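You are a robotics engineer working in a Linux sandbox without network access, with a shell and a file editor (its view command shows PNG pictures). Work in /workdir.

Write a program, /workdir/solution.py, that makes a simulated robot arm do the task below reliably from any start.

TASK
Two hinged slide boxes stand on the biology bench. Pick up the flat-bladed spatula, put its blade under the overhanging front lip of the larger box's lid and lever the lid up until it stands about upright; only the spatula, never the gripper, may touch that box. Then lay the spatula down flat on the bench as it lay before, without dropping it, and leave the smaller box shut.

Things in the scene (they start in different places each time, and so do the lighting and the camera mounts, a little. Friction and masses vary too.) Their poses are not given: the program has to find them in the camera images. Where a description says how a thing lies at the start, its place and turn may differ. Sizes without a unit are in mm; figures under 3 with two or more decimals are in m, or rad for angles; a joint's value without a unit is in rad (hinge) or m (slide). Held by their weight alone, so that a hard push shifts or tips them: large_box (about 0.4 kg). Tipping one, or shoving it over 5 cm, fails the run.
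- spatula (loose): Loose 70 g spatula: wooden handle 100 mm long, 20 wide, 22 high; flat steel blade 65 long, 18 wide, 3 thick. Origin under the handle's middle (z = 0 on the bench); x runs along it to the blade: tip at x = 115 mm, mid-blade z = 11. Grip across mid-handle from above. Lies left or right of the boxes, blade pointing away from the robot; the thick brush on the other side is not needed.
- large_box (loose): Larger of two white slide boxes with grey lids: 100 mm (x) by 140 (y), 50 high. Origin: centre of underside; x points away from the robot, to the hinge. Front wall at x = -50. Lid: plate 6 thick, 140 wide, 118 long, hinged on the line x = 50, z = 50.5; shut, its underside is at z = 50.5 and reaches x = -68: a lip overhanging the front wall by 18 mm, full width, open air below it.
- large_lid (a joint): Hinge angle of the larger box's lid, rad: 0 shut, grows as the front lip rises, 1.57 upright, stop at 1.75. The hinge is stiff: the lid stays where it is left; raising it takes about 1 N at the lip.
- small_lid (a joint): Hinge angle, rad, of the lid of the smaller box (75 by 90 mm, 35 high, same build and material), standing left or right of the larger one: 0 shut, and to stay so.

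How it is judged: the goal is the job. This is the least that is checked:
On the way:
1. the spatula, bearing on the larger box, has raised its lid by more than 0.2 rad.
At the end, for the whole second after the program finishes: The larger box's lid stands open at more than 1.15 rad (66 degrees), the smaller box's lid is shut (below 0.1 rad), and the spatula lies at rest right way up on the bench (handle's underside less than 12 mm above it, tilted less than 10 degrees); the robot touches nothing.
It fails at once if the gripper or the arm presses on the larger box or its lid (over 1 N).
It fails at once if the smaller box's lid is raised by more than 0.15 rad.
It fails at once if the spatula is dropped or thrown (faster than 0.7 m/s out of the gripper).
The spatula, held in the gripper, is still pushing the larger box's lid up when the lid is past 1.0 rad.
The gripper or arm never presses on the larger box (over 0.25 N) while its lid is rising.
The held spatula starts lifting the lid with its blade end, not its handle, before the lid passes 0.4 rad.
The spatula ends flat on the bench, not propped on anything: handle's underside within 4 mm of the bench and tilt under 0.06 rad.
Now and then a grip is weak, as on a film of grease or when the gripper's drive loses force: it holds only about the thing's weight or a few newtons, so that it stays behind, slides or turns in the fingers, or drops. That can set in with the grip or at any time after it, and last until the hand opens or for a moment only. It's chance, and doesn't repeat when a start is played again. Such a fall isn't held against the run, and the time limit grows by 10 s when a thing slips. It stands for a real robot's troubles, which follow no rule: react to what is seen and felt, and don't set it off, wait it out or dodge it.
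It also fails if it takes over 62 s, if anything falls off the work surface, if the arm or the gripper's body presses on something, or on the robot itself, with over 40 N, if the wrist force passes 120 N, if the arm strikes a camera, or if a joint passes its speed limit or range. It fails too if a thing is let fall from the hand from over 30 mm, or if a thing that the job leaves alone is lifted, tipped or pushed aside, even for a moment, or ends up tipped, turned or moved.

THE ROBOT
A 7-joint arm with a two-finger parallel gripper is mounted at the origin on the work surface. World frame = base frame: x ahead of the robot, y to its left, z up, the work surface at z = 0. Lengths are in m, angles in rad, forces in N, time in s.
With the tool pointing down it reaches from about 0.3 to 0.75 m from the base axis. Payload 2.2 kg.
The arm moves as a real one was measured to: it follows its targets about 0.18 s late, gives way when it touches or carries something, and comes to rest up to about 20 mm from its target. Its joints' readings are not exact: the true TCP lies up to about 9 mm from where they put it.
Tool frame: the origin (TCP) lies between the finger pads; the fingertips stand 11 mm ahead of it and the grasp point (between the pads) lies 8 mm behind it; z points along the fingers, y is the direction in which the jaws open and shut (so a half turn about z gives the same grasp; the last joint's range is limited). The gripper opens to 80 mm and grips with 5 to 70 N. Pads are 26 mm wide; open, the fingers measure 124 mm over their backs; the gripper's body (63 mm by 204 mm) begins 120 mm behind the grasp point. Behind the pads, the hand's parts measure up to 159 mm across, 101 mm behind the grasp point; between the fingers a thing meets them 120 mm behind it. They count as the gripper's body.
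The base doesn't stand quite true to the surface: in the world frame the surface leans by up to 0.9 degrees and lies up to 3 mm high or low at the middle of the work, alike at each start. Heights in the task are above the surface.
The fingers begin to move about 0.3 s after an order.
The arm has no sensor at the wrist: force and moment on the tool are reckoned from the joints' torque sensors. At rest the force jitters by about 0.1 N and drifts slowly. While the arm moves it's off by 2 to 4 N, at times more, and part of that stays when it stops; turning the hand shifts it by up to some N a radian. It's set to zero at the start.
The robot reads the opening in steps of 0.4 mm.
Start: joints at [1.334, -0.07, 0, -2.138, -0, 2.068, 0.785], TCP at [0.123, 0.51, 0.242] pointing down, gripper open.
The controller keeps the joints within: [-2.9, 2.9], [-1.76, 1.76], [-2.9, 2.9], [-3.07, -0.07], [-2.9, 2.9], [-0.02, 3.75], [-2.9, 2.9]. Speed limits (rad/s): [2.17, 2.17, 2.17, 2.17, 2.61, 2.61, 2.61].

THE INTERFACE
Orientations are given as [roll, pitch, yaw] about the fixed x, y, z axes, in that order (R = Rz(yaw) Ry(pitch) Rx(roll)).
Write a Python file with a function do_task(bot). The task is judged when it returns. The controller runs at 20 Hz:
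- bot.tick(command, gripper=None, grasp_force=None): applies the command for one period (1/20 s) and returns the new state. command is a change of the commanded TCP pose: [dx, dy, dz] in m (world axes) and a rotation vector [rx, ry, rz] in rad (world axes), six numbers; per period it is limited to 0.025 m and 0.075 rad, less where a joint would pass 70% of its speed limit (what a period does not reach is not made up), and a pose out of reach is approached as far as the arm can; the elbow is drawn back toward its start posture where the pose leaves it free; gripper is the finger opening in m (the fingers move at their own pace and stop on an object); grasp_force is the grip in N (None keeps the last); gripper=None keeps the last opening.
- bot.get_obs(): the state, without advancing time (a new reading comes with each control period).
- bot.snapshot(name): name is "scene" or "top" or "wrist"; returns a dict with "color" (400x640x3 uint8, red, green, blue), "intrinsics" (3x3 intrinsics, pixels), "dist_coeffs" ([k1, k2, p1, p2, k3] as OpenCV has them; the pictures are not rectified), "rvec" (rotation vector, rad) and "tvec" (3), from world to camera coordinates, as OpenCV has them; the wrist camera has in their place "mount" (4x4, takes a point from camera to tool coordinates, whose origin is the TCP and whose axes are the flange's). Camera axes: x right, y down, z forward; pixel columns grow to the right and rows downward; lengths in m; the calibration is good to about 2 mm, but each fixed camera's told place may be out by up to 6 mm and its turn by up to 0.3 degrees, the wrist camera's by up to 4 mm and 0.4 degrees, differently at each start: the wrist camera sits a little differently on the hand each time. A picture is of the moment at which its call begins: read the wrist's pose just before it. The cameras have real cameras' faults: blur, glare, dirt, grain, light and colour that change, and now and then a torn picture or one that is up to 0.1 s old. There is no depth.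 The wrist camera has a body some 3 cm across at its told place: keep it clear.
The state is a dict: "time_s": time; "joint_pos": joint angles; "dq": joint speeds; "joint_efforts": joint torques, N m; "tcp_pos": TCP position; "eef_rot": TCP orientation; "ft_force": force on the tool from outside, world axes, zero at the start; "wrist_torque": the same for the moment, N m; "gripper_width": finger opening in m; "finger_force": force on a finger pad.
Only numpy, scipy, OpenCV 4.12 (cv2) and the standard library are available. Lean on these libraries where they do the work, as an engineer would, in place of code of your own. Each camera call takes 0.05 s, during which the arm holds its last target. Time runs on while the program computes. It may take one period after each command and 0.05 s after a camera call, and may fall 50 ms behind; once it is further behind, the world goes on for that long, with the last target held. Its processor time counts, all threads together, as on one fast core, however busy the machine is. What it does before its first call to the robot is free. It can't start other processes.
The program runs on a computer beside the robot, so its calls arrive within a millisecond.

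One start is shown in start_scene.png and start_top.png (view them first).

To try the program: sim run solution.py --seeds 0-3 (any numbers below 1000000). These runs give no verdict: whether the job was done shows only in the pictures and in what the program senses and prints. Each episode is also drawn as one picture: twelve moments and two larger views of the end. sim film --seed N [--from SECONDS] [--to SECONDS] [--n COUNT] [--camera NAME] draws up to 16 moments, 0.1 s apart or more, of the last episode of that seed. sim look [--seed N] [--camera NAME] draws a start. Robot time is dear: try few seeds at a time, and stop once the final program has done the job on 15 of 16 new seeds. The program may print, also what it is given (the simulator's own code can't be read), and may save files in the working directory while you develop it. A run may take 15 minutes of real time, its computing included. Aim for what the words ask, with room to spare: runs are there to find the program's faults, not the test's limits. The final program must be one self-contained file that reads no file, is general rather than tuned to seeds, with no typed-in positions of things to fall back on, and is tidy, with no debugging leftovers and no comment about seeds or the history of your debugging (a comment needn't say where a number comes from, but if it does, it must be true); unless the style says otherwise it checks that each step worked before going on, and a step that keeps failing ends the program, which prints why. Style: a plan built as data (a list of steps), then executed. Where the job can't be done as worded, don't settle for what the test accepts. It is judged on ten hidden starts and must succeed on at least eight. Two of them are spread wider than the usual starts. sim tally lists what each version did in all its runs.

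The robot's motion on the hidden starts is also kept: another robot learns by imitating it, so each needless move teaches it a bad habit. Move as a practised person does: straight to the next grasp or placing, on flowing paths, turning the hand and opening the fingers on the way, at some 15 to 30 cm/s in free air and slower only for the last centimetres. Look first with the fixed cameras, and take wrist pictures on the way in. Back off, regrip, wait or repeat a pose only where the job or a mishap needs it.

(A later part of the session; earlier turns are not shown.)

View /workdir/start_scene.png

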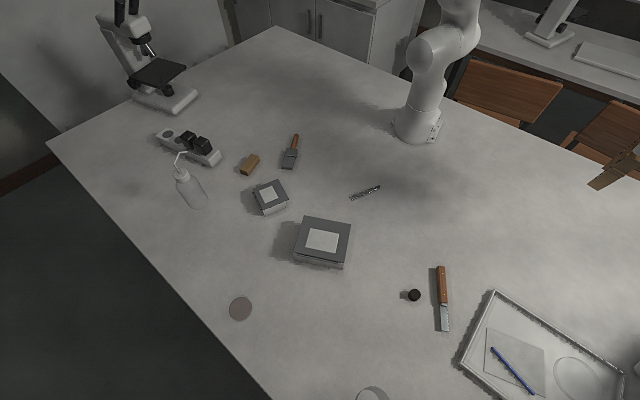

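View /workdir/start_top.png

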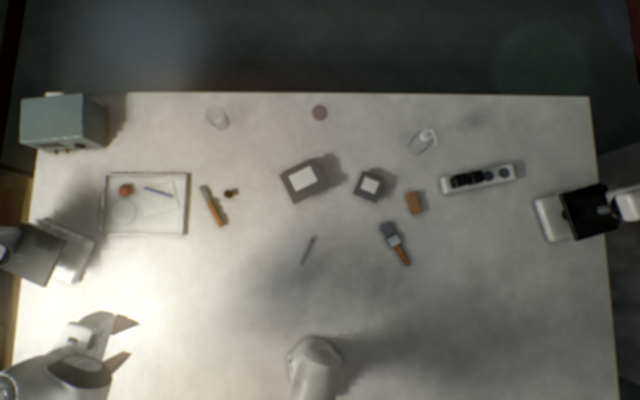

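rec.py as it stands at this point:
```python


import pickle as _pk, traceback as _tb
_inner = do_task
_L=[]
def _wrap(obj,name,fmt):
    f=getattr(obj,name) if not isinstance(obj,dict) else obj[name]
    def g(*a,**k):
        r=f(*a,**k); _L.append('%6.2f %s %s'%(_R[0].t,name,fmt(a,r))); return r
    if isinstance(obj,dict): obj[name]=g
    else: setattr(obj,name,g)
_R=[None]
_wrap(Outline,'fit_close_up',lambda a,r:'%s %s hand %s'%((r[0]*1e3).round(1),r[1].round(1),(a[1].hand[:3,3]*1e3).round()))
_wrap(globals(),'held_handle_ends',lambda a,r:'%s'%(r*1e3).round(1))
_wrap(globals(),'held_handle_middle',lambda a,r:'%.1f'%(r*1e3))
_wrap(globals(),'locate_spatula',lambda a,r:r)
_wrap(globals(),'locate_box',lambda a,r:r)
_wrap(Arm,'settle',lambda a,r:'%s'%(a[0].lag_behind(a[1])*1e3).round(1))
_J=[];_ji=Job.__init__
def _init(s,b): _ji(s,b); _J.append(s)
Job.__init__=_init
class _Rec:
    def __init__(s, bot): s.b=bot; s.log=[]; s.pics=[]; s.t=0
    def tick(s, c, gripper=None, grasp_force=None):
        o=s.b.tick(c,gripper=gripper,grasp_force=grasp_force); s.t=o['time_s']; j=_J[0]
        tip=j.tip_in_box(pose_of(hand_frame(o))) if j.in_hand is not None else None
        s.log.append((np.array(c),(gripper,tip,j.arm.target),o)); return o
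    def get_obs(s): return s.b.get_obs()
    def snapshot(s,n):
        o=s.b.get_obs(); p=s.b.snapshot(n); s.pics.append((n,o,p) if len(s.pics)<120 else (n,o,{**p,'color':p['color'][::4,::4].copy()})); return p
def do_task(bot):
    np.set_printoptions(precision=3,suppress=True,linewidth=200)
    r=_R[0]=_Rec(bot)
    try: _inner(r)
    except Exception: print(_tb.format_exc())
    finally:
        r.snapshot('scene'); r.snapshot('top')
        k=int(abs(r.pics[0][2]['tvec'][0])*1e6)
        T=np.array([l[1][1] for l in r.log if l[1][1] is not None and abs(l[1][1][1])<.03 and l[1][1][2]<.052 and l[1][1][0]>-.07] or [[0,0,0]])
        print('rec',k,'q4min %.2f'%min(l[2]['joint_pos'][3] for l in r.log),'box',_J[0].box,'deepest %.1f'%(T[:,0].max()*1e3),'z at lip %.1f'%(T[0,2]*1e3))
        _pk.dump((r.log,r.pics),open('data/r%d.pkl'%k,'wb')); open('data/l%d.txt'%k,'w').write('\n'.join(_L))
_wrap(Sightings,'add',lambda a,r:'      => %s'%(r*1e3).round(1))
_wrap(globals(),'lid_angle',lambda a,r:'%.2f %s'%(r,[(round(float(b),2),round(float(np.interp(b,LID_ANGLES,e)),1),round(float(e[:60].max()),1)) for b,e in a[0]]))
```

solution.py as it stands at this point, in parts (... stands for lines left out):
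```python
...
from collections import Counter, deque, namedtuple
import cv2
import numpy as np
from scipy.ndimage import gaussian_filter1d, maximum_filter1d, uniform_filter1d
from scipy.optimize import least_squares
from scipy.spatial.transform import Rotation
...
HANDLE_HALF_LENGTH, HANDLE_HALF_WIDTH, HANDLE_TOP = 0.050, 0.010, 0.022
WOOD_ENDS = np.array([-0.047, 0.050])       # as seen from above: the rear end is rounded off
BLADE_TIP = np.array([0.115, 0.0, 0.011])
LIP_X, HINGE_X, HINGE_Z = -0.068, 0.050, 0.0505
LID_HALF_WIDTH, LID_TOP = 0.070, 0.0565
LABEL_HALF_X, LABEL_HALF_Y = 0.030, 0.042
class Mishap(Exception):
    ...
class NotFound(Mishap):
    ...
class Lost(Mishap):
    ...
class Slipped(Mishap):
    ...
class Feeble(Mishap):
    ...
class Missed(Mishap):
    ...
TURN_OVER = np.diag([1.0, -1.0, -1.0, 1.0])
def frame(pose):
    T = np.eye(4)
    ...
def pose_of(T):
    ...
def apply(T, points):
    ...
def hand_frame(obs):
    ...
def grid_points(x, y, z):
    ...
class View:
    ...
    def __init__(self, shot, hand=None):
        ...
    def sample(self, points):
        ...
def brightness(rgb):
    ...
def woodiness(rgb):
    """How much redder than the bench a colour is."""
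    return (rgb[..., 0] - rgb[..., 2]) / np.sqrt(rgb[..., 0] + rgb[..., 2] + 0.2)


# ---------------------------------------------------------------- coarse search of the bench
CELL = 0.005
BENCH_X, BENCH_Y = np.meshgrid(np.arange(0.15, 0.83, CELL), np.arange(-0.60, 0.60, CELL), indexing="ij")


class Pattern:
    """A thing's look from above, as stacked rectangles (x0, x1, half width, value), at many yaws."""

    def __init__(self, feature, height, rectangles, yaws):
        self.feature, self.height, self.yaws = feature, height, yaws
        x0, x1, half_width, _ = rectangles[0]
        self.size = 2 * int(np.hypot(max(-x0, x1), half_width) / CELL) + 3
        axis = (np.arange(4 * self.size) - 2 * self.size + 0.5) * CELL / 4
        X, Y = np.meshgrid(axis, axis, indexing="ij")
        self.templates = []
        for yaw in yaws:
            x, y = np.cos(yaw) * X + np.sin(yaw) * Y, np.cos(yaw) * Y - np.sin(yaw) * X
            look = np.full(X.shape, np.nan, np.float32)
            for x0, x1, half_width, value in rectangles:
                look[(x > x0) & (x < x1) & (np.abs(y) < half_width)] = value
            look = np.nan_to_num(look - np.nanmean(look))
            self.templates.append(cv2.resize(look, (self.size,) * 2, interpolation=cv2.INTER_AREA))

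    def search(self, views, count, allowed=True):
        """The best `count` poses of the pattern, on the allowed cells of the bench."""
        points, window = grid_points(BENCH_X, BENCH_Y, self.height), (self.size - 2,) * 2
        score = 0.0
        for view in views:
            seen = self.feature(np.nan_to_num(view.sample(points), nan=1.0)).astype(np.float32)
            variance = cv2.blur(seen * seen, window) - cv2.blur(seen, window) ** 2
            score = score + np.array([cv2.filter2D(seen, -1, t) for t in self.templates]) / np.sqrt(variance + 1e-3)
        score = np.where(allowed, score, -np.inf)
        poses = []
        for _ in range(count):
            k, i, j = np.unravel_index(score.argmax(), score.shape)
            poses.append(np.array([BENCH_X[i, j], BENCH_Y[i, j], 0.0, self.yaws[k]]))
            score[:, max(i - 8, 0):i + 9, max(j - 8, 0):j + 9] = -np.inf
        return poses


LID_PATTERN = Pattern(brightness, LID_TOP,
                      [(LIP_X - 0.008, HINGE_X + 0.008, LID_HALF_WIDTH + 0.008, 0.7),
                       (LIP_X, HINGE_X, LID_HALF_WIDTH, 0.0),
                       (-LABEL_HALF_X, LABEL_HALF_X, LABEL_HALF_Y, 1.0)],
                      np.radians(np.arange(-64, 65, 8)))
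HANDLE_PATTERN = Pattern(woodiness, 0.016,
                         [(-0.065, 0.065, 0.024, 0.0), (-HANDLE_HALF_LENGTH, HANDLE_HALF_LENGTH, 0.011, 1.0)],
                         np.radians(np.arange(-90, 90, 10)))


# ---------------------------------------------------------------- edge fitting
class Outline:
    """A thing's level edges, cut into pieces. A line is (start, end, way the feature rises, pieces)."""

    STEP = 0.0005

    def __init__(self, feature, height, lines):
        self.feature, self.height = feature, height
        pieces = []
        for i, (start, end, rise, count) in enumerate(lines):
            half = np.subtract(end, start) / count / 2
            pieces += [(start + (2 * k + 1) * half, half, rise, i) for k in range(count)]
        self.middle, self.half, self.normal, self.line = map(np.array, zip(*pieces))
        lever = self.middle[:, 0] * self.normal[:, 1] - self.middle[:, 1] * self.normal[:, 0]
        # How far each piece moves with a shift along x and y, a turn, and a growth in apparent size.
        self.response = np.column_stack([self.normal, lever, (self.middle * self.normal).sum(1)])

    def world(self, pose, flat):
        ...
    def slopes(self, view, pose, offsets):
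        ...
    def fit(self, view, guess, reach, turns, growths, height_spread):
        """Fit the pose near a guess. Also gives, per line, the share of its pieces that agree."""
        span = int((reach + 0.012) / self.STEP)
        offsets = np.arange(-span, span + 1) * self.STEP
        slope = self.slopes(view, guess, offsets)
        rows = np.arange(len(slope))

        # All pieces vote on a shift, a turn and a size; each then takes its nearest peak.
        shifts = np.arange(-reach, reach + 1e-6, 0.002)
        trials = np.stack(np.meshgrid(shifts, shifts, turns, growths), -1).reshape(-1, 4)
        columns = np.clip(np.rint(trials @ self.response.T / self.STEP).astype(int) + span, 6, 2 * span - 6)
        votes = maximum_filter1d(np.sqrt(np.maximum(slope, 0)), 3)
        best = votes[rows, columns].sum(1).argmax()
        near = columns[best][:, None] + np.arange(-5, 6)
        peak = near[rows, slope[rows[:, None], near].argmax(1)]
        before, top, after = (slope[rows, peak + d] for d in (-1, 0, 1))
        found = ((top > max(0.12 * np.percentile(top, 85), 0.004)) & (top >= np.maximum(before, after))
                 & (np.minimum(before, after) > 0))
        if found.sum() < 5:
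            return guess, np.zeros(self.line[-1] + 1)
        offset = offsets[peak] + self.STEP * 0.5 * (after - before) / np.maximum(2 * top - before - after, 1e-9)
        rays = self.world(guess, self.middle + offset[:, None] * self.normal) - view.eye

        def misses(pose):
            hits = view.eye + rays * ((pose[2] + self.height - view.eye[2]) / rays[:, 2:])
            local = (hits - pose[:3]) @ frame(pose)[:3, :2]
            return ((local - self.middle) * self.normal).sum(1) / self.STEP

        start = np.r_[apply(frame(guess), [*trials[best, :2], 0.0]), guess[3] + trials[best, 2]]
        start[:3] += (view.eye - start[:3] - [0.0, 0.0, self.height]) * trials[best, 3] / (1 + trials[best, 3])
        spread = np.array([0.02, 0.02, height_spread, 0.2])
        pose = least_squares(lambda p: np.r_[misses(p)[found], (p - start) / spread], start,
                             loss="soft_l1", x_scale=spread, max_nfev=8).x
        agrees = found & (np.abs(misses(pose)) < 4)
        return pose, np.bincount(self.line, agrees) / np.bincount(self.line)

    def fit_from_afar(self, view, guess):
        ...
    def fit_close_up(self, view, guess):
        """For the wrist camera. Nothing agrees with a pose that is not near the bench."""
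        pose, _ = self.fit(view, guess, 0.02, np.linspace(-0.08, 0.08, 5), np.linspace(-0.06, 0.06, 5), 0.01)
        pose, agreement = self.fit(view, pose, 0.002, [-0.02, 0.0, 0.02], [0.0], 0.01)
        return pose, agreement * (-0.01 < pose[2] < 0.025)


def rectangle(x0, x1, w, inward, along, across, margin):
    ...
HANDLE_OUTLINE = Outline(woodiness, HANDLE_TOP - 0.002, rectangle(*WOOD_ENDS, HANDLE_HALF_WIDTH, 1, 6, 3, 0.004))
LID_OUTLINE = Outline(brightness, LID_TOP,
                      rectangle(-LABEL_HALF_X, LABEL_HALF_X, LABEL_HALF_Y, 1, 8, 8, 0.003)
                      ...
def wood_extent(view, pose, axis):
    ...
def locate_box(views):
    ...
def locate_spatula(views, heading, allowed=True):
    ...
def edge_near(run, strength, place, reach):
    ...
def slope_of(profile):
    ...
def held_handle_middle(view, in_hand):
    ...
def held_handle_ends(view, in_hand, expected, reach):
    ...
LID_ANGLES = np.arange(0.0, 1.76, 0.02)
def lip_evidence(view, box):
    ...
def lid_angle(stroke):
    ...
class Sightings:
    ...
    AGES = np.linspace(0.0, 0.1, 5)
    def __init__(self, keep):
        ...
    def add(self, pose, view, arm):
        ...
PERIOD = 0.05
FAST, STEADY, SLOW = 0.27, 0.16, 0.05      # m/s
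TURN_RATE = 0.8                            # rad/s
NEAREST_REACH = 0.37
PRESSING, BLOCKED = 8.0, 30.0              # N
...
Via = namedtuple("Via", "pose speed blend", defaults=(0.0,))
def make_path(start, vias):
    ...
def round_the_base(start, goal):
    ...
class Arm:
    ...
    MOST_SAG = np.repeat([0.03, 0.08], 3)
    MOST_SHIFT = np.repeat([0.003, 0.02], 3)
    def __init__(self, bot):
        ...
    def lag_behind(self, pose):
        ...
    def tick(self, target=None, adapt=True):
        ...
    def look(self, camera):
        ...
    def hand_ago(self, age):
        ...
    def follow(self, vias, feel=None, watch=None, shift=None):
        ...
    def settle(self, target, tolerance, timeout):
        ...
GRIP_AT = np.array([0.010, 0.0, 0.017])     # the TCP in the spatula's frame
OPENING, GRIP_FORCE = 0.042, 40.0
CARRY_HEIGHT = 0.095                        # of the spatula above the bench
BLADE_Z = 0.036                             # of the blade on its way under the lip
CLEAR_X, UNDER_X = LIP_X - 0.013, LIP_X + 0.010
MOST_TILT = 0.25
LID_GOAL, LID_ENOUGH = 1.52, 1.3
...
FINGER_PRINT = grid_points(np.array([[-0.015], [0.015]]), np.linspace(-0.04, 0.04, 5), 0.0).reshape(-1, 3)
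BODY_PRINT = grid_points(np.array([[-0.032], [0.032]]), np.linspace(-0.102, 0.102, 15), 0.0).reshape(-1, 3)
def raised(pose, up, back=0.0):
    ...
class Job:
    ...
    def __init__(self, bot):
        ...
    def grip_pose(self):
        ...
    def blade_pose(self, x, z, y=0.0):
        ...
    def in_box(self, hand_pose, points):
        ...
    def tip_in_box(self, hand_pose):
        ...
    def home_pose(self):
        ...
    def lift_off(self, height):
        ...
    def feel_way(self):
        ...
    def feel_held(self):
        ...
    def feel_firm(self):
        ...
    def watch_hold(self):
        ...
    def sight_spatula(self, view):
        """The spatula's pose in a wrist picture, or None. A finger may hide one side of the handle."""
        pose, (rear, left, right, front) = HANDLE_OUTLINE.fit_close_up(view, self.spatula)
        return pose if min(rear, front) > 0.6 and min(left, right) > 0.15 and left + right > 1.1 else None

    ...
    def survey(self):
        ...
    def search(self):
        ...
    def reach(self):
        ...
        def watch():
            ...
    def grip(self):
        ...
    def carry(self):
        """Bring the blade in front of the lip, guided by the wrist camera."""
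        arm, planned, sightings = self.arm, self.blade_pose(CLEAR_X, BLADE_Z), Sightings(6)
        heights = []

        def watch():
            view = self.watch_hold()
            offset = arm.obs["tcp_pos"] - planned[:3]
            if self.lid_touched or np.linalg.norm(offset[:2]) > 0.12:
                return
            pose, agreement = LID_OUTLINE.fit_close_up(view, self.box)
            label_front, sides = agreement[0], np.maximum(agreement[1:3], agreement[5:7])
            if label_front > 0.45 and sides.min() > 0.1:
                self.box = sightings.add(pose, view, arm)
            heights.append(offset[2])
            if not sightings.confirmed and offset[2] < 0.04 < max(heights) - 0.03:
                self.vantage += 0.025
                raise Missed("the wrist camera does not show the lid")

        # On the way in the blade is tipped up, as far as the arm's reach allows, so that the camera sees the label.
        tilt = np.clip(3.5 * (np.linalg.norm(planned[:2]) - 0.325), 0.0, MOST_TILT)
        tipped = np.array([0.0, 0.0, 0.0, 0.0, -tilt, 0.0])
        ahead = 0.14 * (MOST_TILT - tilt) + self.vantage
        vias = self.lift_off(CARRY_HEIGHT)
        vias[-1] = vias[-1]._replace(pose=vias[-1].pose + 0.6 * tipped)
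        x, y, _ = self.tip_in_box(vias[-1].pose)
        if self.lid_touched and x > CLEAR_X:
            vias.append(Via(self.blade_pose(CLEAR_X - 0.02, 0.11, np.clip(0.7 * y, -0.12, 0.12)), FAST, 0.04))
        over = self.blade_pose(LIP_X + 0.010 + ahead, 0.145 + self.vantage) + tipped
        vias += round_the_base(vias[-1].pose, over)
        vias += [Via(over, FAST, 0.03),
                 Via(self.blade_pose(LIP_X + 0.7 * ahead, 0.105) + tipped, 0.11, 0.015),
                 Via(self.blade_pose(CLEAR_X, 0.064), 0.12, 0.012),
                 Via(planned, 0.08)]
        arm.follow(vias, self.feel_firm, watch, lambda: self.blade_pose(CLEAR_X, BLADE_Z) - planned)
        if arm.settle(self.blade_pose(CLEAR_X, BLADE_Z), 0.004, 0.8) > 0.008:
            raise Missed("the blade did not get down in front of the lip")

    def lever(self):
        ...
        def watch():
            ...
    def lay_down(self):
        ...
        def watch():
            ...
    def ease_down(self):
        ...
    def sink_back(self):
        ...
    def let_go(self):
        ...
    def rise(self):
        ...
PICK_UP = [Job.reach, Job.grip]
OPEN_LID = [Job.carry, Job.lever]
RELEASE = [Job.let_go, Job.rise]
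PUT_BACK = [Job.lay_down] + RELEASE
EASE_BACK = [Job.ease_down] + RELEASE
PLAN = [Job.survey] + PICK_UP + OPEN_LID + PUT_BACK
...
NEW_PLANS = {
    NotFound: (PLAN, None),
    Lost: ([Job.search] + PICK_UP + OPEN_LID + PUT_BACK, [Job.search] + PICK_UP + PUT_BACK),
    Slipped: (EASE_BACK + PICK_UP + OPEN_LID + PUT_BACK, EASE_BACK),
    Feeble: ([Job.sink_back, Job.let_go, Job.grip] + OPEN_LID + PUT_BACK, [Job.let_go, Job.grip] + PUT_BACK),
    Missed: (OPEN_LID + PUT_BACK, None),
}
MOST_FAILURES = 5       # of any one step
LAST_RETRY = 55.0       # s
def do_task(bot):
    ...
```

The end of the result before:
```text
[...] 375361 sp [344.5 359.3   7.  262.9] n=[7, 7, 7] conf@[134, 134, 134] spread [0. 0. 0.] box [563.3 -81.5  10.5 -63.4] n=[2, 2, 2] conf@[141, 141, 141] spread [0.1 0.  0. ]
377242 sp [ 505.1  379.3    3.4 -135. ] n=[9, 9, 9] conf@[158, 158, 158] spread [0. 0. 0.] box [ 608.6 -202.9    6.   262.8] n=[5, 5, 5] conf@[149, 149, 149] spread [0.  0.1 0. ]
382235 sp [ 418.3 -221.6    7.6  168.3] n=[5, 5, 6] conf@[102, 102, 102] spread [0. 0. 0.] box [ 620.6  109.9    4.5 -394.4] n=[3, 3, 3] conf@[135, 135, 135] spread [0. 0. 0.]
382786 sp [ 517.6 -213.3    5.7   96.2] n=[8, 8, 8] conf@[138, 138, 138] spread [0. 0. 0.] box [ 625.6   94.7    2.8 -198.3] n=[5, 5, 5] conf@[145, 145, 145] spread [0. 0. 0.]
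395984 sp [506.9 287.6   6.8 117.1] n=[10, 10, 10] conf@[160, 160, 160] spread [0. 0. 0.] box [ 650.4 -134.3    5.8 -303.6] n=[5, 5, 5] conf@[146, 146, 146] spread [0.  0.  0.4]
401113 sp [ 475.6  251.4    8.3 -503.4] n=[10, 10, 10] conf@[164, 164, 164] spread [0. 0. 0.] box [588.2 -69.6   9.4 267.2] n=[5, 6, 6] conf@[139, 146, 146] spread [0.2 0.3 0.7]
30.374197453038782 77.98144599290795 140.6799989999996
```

```bash
cd /workdir; python3 - <<'E'
s=open('solution.py').read()
def rep(a,b):
    global s
    assert s.count(a)==1,a
    s=s.replace(a,b)
def between(a,b,new):
    global s
    assert s.count(a)==1 and s.count(b)==1,(a,b)
    s=s[:s.index(a)]+new+s[s.index(b):]
rep('''        # How far each piece moves with a shift along x and y, a turn, and a growth in apparent size.
        self.response = np.column_stack([self.normal, lever, (self.middle * self.normal).sum(1)])
''','''        # How far each piece moves with a turn, and with a growth in apparent size.
        self.response = np.array([lever, (self.middle * self.normal).sum(1)])
''')
rep('"""A thing\'s level edges, cut into pieces. A line is (start, end, way the feature rises, pieces)."""','''"""A thing's level edges along x and y, cut into pieces. A line is (start, end, way the feature rises, pieces)."""''')
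between('        # All pieces vote','        peak = near[','''        # The pieces vote on a turn and a size, and on shifts along x and y; each then takes its nearest peak.
        trials = np.stack(np.meshgrid(turns, growths), -1).reshape(-1, 2)
        shifts = np.arange(-reach, reach + 1e-6, 0.001)
        moves = (trials @ self.response)[:, None] + shifts[:, None] * self.normal.sum(1)
        columns = np.clip(np.rint(moves / self.STEP).astype(int) + span, 6, 2 * span - 6)
        votes = maximum_filter1d(np.sqrt(np.maximum(slope, 0)), 3)[rows, columns] @ np.abs(self.normal)
        best = votes.max(1).sum(1).argmax()
        (turn, growth), shift = trials[best], votes[best].argmax(0)
        near = columns[best, np.abs(self.normal) @ shift, rows][:, None] + np.arange(-5, 6)
''')
rep("[*trials[best, :2], 0.0]), guess[3] + trials[best, 2]]","[*shifts[shift], 0.0]), guess[3] + turn]")
rep("* trials[best, 3] / (1 + trials[best, 3])","* growth / (1 + growth)")
rep("np.linspace(-0.08, 0.08, 5), np.linspace(-0.06, 0.06, 5)","np.linspace(-0.1, 0.1, 9), np.linspace(-0.06, 0.06, 7)")
rep("0.6 * tipped","0.8 * tipped")
rep("LIP_X + 0.010 + ahead","LIP_X + 0.013 + ahead")
open('solution.py','w').write(s)
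E
python3 replay.py | cut -c1-200; grep -v ends data/l328509.txt | tail -22 | cut -c1-150
```

```text
325303 sp [ 373.6 -231.4    3.9  173.7] n=[7, 8, 7] conf@[123, 142, 123] spread [0. 0. 0.] box [ 636.8  109.8    2.6 -284.5] n=[5, 5, 5] conf@[154, 154, 154] spread [0. 0. 0.]
328509 sp [ 439.   273.9    8.4 -251.1] n=[8, 8, 8] conf@[144, 144, 144] spread [0. 0. 0.] box [667.7 125.6   7.8  24.1] n=[2, 2, 2] conf@[131, 131, 131] spread [0. 0. 0.]
330907 sp [ 490.5  265.9    5.3 -201.2] n=[9, 9, 9] conf@[157, 157, 157] spread [0. 0. 0.] box [ 616.6 -157.     8.7 -179.8] n=[5, 5, 5] conf@[145, 145, 145] spread [0. 0. 0.]
337331 sp [ 524.5 -287.8   11.5 -227.6] n=[6, 3, 5] conf@[140, 54, 116] spread [0.5 0.4 0.5] box [654.8 -42.3  19.2 245.2] n=[1, 3, 1] conf@[None, None, None] spread [ 1.3  8.8 19.6]
347645 sp [ 407.9 -181.6    8.4 -630.9] n=[9, 9, 9] conf@[159, 159, 159] spread [0. 0. 0.] box [664.6 -11.2   8.9 -75.8] n=[5, 5, 5] conf@[147, 147, 147] spread [0. 0. 0.]
349008 sp [ 517.4 -295.     7.8 -338.3] n=[8, 8, 8] conf@[149, 149, 149] spread [0. 0. 0.] box [ 578.7  -54.     6.8 -180.1] n=[5, 5, 5] conf@[142, 142, 142] spread [0. 0. 0.]
356413 sp [ 439.6 -359.7   11.9  321.1] n=[8, 8, 6] conf@[118, 138, 99] spread [0. 0. 0.] box [ 578.2  209.7    8.7 -102.8] n=[5, 5, 5] conf@[153, 153, 153] spread [0.  0.1 0.1]
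357672 sp [318.2 377.3   4.3 210.3] n=[10, 10, 10] conf@[176, 176, 176] spread [0. 0. 0.] box [652.5  91.7   7.1   2.6] n=[3, 3, 3] conf@[141, 141, 141] spread [0. 0. 0.]
360466 sp [434.7 234.8   6.8 -29. ] n=[13, 13, 13] conf@[138, 138, 138] spread [0. 0. 0.] box [ 619.2 -164.8    7.6 -191.3] n=[5, 5, 5] conf@[144, 144, 144] spread [0. 0. 0.]
361851 sp [ 297.7 -386.6    6.3 -242.7] n=[6, 6, 5] conf@[119, 119, 96] spread [0. 0. 0.] box [ 609.1   -0.4    3.6 -658.4] n=[5, 5, 5] conf@[150, 150, 150] spread [0. 0. 0.]
362545 sp [ 324.7 -338.    12.3  -15.8] n=[6, 5, 6] conf@[129, 109, 129] spread [0.4 0.  0.4] box [ 670.1 -159.    10.9 -443.7] n=[4, 4, 4] conf@[144, 144, 144] spread [0.4 0.2 0.1]
363701 sp [ 399.1 -192.5    8.4  487.7] n=[5, 5, 5] conf@[114, 114, 114] spread [0. 0. 0.] box [672.2 177.4   4.9 260.2] n=[1, 1, 1] conf@[None, None, None] spread [0. 0. 0.]
374091 sp [ 556.2  310.3    8.5 -436.3] n=[6, 6, 6] conf@[143, 143, 143] spread [0. 0. 0.] box [ 576.8 -105.2    8.4   82.1] n=[5, 4, 5] conf@[146, 146, 146] spread [0.  0.1 0. ]
374932 sp [428.6 361.6   3.   37.9] n=[9, 9, 9] conf@[160, 160, 160] spread [0. 0. 0.] box [ 579.  -116.7    7.1 -378.6] n=[4, 4, 4] conf@[147, 147, 147] spread [0. 0. 0.]
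374995 sp [ 506.8 -382.2   10.4 -139.1] n=[8, 8, 9] conf@[124, 124, 143] spread [0. 0. 0.] box [614.1 -32.7   6.5 375.8] n=[6, 6, 6] conf@[141, 141, 141] spread [0. 0. 0.]
375361 sp [344.5 359.3   7.  266.7] n=[7, 7, 7] conf@[134, 134, 134] spread [0. 0. 0.] box [562.8 -81.8  11.6 -66. ] n=[3, 3, 3] conf@[145, 145, 145] spread [0. 0. 0.]
377242 sp [ 505.1  379.3    3.4 -135. ] n=[9, 9, 9] conf@[158, 158, 158] spread [0. 0. 0.] box [ 608.6 -202.9    6.   262.8] n=[5, 5, 5] conf@[149, 149, 149] spread [0. 0. 0.]
382235 sp [ 418.3 -221.6    7.6  168.3] n=[5, 6, 4] conf@[102, 102, 80] spread [0.1 0.1 0.2] box [ 620.6  109.9    4.5 -394.4] n=[3, 3, 3] conf@[135, 135, 135] spread [0. 0. 0.]
382786 sp [ 517.6 -213.3    5.7   96.1] n=[8, 8, 8] conf@[138, 138, 138] spread [0. 0. 0.] box [ 625.6   94.7    2.8 -198.3] n=[5, 5, 5] conf@[145, 145, 145] spread [0. 0. 0.]
395984 sp [506.9 287.6   6.8 117. ] n=[10, 10, 10] conf@[160, 160, 160] spread [0. 0. 0.] box [ 650.5 -134.3    5.5 -303.5] n=[5, 5, 5] conf@[146, 146, 146] spread [0.  0.  0.4]
401113 sp [ 475.6  251.4    8.3 -507. ] n=[10, 10, 10] conf@[164, 164, 164] spread [0. 0. 0.] box [588.2 -70.1   8.7 271.5] n=[6, 6, 6] conf@[146, 146, 146] spread [0.1 0.1 0.5]
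9.12836812707182 15.02342583424406 24.617289000000042
  3.15 fit_close_up [ 441.6  272.4   13.1 -268. ] [1.  1.  0.7 0. ] hand [449. 273.  45.]
  3.65 settle [-2.8 -1.5 -2.4  7.6 -0.1  3.6]
  4.25 held_handle_middle -0.7
  5.45 fit_close_up [667.3 123.6   6.7  25.7] [0.  0.  0.  0.  1.  0.2 0. ] hand [463. 203. 140.]
  5.60 fit_close_up [668.8 124.3   7.   23.2] [0.5 0.  0.  0.  0.9 0.4 0.2] hand [477. 160. 143.]
  5.60 add       => [668.8 124.3   7.   23.2]
  5.75 fit_close_up [668.  125.2   7.8  23.7] [1.  0.2 0.2 0.  0.8 0.5 0.4] hand [487. 131. 139.]
  5.75 add       => [668.4 124.7   7.4  23.4]
  5.90 fit_close_up [667.3 126.    7.7  24.4] [1.  0.2 0.1 0.  0.9 0.4 0.4] hand [486. 121. 132.]
  5.90 add       => [668.  125.2   7.7  23.7]
  6.05 fit_close_up [667.  126.1   6.   24.8] [0.  0.  0.  0.  0.9 0.3 0.2] hand [480. 121. 120.]
  6.20 fit_close_up [667.  125.9   5.7  22.6] [0.  0.  0.  0.  1.  0.1 0.1] hand [474. 120. 104.]
  6.35 fit_close_up [667.3 101.1   8.9  21.2] [0. 0. 0. 0. 1. 0. 0.] hand [473. 120.  88.]
  6.50 fit_close_up [668.  125.2   7.7  23.7] [0. 0. 0. 0. 0. 0. 0.] hand [478. 122.  73.]
  6.65 fit_close_up [634.6 100.2  75.7  47.4] [0.  0.  0.  0.  0.8 0.  0. ] hand [481. 123.  58.]
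  6.80 fit_close_up [646.8 100.7  17.1  35.4] [0.  0.  0.  0.  0.7 0.  0. ] hand [481. 122.  49.]
  6.90 settle [-0.2 -0.2  2.6 -2.8 -0.5 13.5]
 10.10 settle [-0.5  0.6  1.8  8.   1.5  6.2]
 10.10 lid_angle 1.46 [(1.02, 1.9, 1.9), (1.14, 1.5, 1.5), (1.26, 1.4, 1.2), (1.39, 1.5, 0.3), (1.49, 1.4, 0.3), (1.52, 1.4, 0.2)]
 12.45 settle [ 1.2  1.8 -1.7 -1.3  2.7  1. ]
 13.95 settle [-5.  -0.7 -5.7 -1.   9.7 -2.4]
 13.95 fit_close_up [ 440.1  275.4    6.9 -257.3] [1. 1. 1. 1.] hand [454. 274. 106.]
```

```bash
cd /workdir; sed -i 's/and min(left, right) > 0.15 and left + right > 1.1 else None/and (max(left, right) > 0.8 or left + right > 1.1) else None/' solution.py
cat > inj.py <<'E'

_MODES={363701:('carry',.0199),337331:('lever',.0197),382235:('back',.0199),325303:('carry',.024)}
_tick=_Rec.tick
def _t(s,c,gripper=None,grasp_force=None):
    j=_J[0]; mode,w=_MODES[int(abs(s.pics[0][2]['tvec'][0])*1e6)]; st=getattr(s,'st',0)
    if st==0 and j.in_hand is not None:
        x,y,z=j.tip_in_box(pose_of(hand_frame(j.arm.obs)))
        if (mode=='carry' and z>.13 and abs(y)<.25) or (mode=='lever' and j.lid_touched and z>.085) or (mode=='back' and j.lid_open and abs(y)>.1):
            st=1; s.t0=s.t; print('INJECT',mode,s.t)
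    if st==1 and gripper>0: st=2
    s.st=st
    if st==1: gripper=w if (w<.021 or s.t<s.t0+.3) else 0.0
    o=_tick(s,c,gripper,grasp_force)
    if st==1 and o['gripper_width']>.012: o=dict(o,finger_force=40.)
    return o
_Rec.tick=_t
E
cat solution.py rec.py inj.py > dev.py; sim run dev.py --seeds 0,1,2,4
```

```text
seed 0: stopped at 29.08 s: the program stopped with an error, or used up its computing time (29.08 s, 0.18 s of it while the program computed)
  peaks (forces smoothed over 0.04 s; joint_speed as a share of its limit): {'wrist_N': 5.37, 'joint_speed': 0.44}
  printed:
    Traceback (most recent call last):
      File "/workdir/dev.py", line 877, in do_task
        _pk.dump((r.log,r.pics),open('data/r%d.pkl'%k,'wb')); open('data/l%d.txt'%k,'w').write('\n'.join(_L))
        ~~~~~~~~^^^^^^^^^^^^^^^^^^^^^^^^^^^^^^^^^^^^^^^^^^^^
    OSError: [Errno 27] File too large
    INJECT carry 6.0833
    10.2 s, lever: the spatula has moved in the fingers
    the lid followed the blade to 1.48 rad
    done: the lid is open and the spatula lies on the bench
    rec 363701 q4min -2.73 box [0.672 0.177 0.004 0.255] deepest -52.4 z at lip 40.1
seed 1: stopped at 29.37 s: the program stopped with an error, or used up its computing time (29.37 s, 0.17 s of it while the program computed)
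  peaks (forces smoothed over 0.04 s; joint_speed as a share of its limit): {'wrist_N': 2.65, 'joint_speed': 0.49}
  printed:
    Traceback (most recent call last):
      File "/workdir/dev.py", line 877, in do_task
        _pk.dump((r.log,r.pics),open('data/r%d.pkl'%k,'wb')); open('data/l%d.txt'%k,'w').write('\n'.join(_L))
        ~~~~~~~~^^^^^^^^^^^^^^^^^^^^^^^^^^^^^^^^^^^^^^^^^^^^
    OSError: [Errno 27] File too large
    INJECT lever 10.125
    11.5 s, lever: the spatula has moved in the fingers
    the lid followed the blade to 1.38 rad
    done: the lid is open and the spatula lies on the bench
    rec 337331 q4min -2.67 box [ 0.659 -0.028  0.004  0.303] deepest -53.5 z at lip 39.3
seed 2: ran (17.82 s, 0.28 s of it while the program computed)
  peaks (forces smoothed over 0.04 s; joint_speed as a share of its limit): {'wrist_N': 3.56, 'joint_speed': 0.53}
  printed:
    the lid followed the blade to 1.44 rad
    INJECT back 12.9417
    done: the lid is open and the spatula lies on the bench
    rec 382235 q4min -2.77 box [ 0.62   0.111  0.004 -0.39 ] deepest -55.0 z at lip 38.3
seed 4: stopped at 21.13 s: the program stopped with an error, or used up its computing time (21.13 s, 0.18 s of it while the program computed)
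  peaks (forces smoothed over 0.04 s; joint_speed as a share of its limit): {'wrist_N': 4.43, 'joint_speed': 0.52}
  printed:
    Traceback (most recent call last):
      File "/workdir/dev.py", line 877, in do_task
        _pk.dump((r.log,r.pics),open('data/r%d.pkl'%k,'wb')); open('data/l%d.txt'%k,'w').write('\n'.join(_L))
        ~~~~~~~~^^^^^^^^^^^^^^^^^^^^^^^^^^^^^^^^^^^^^^^^^^^^
    OSError: [Errno 27] File too large
    INJECT carry 6.5333
    7.3 s, carry: the spatula has moved in the fingers
    7.4 s, ease_down: the spatula is out of the fingers
    the lid followed the blade to 1.44 rad
    done: the lid is open and the spatula lies on the bench
    rec 325303 q4min -2.85 box [ 0.637  0.109  0.004 -0.289] deepest -54.9 z at lip 39.3
seed 0 drawn, picture: /workdir/pics/film_51_0.png
seed 1 drawn, picture: /workdir/pics/film_51_1.png
seed 2 drawn, picture: /workdir/pics/film_51_2.png
seed 4 drawn, picture: /workdir/pics/film_51_4.png
4 run
```

```bash
cd /workdir; sed -i 's/len(s.pics)<120/len(s.pics)<70/' rec.py; sim film --seed 0 --from 9.2 --to 16.7 --n 16 --camera scene; sim film --seed 1 --from 10 --to 17.5 --n 16 --camera wrist; sim film --seed 4 --from 6.6 --to 11.1 --n 16 --camera wrist
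```

View /workdir/pics/film_51_1.png

```text
picture: /workdir/pics/part_1_0.png
picture: /workdir/pics/part_2_1.png
picture: /workdir/pics/part_3_4.png
```

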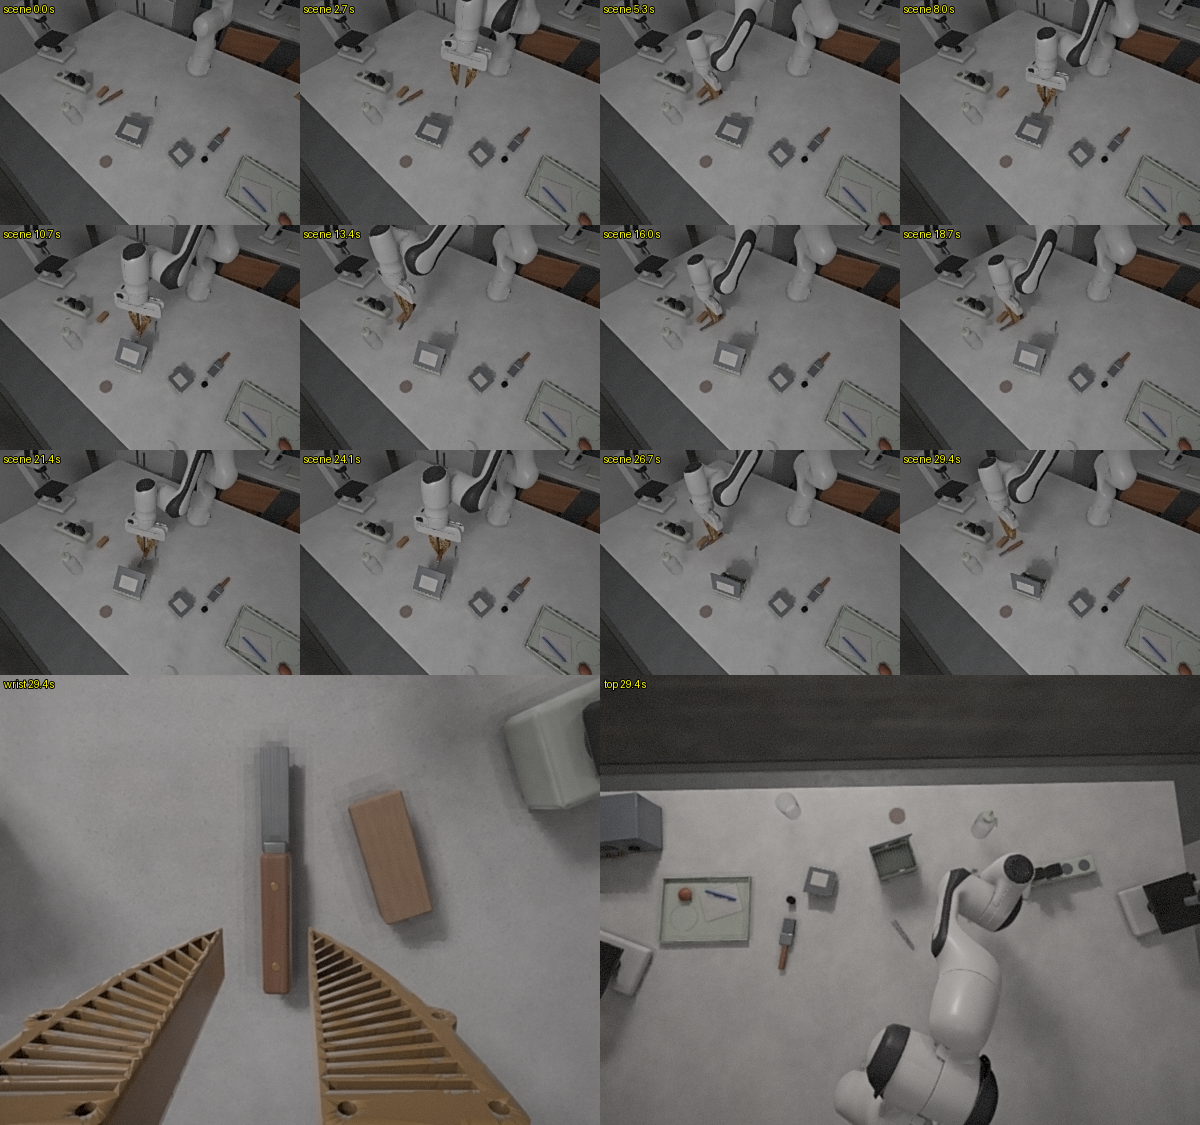

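View /workdir/pics/part_2_1.png

View /workdir/pics/part_3_4.png

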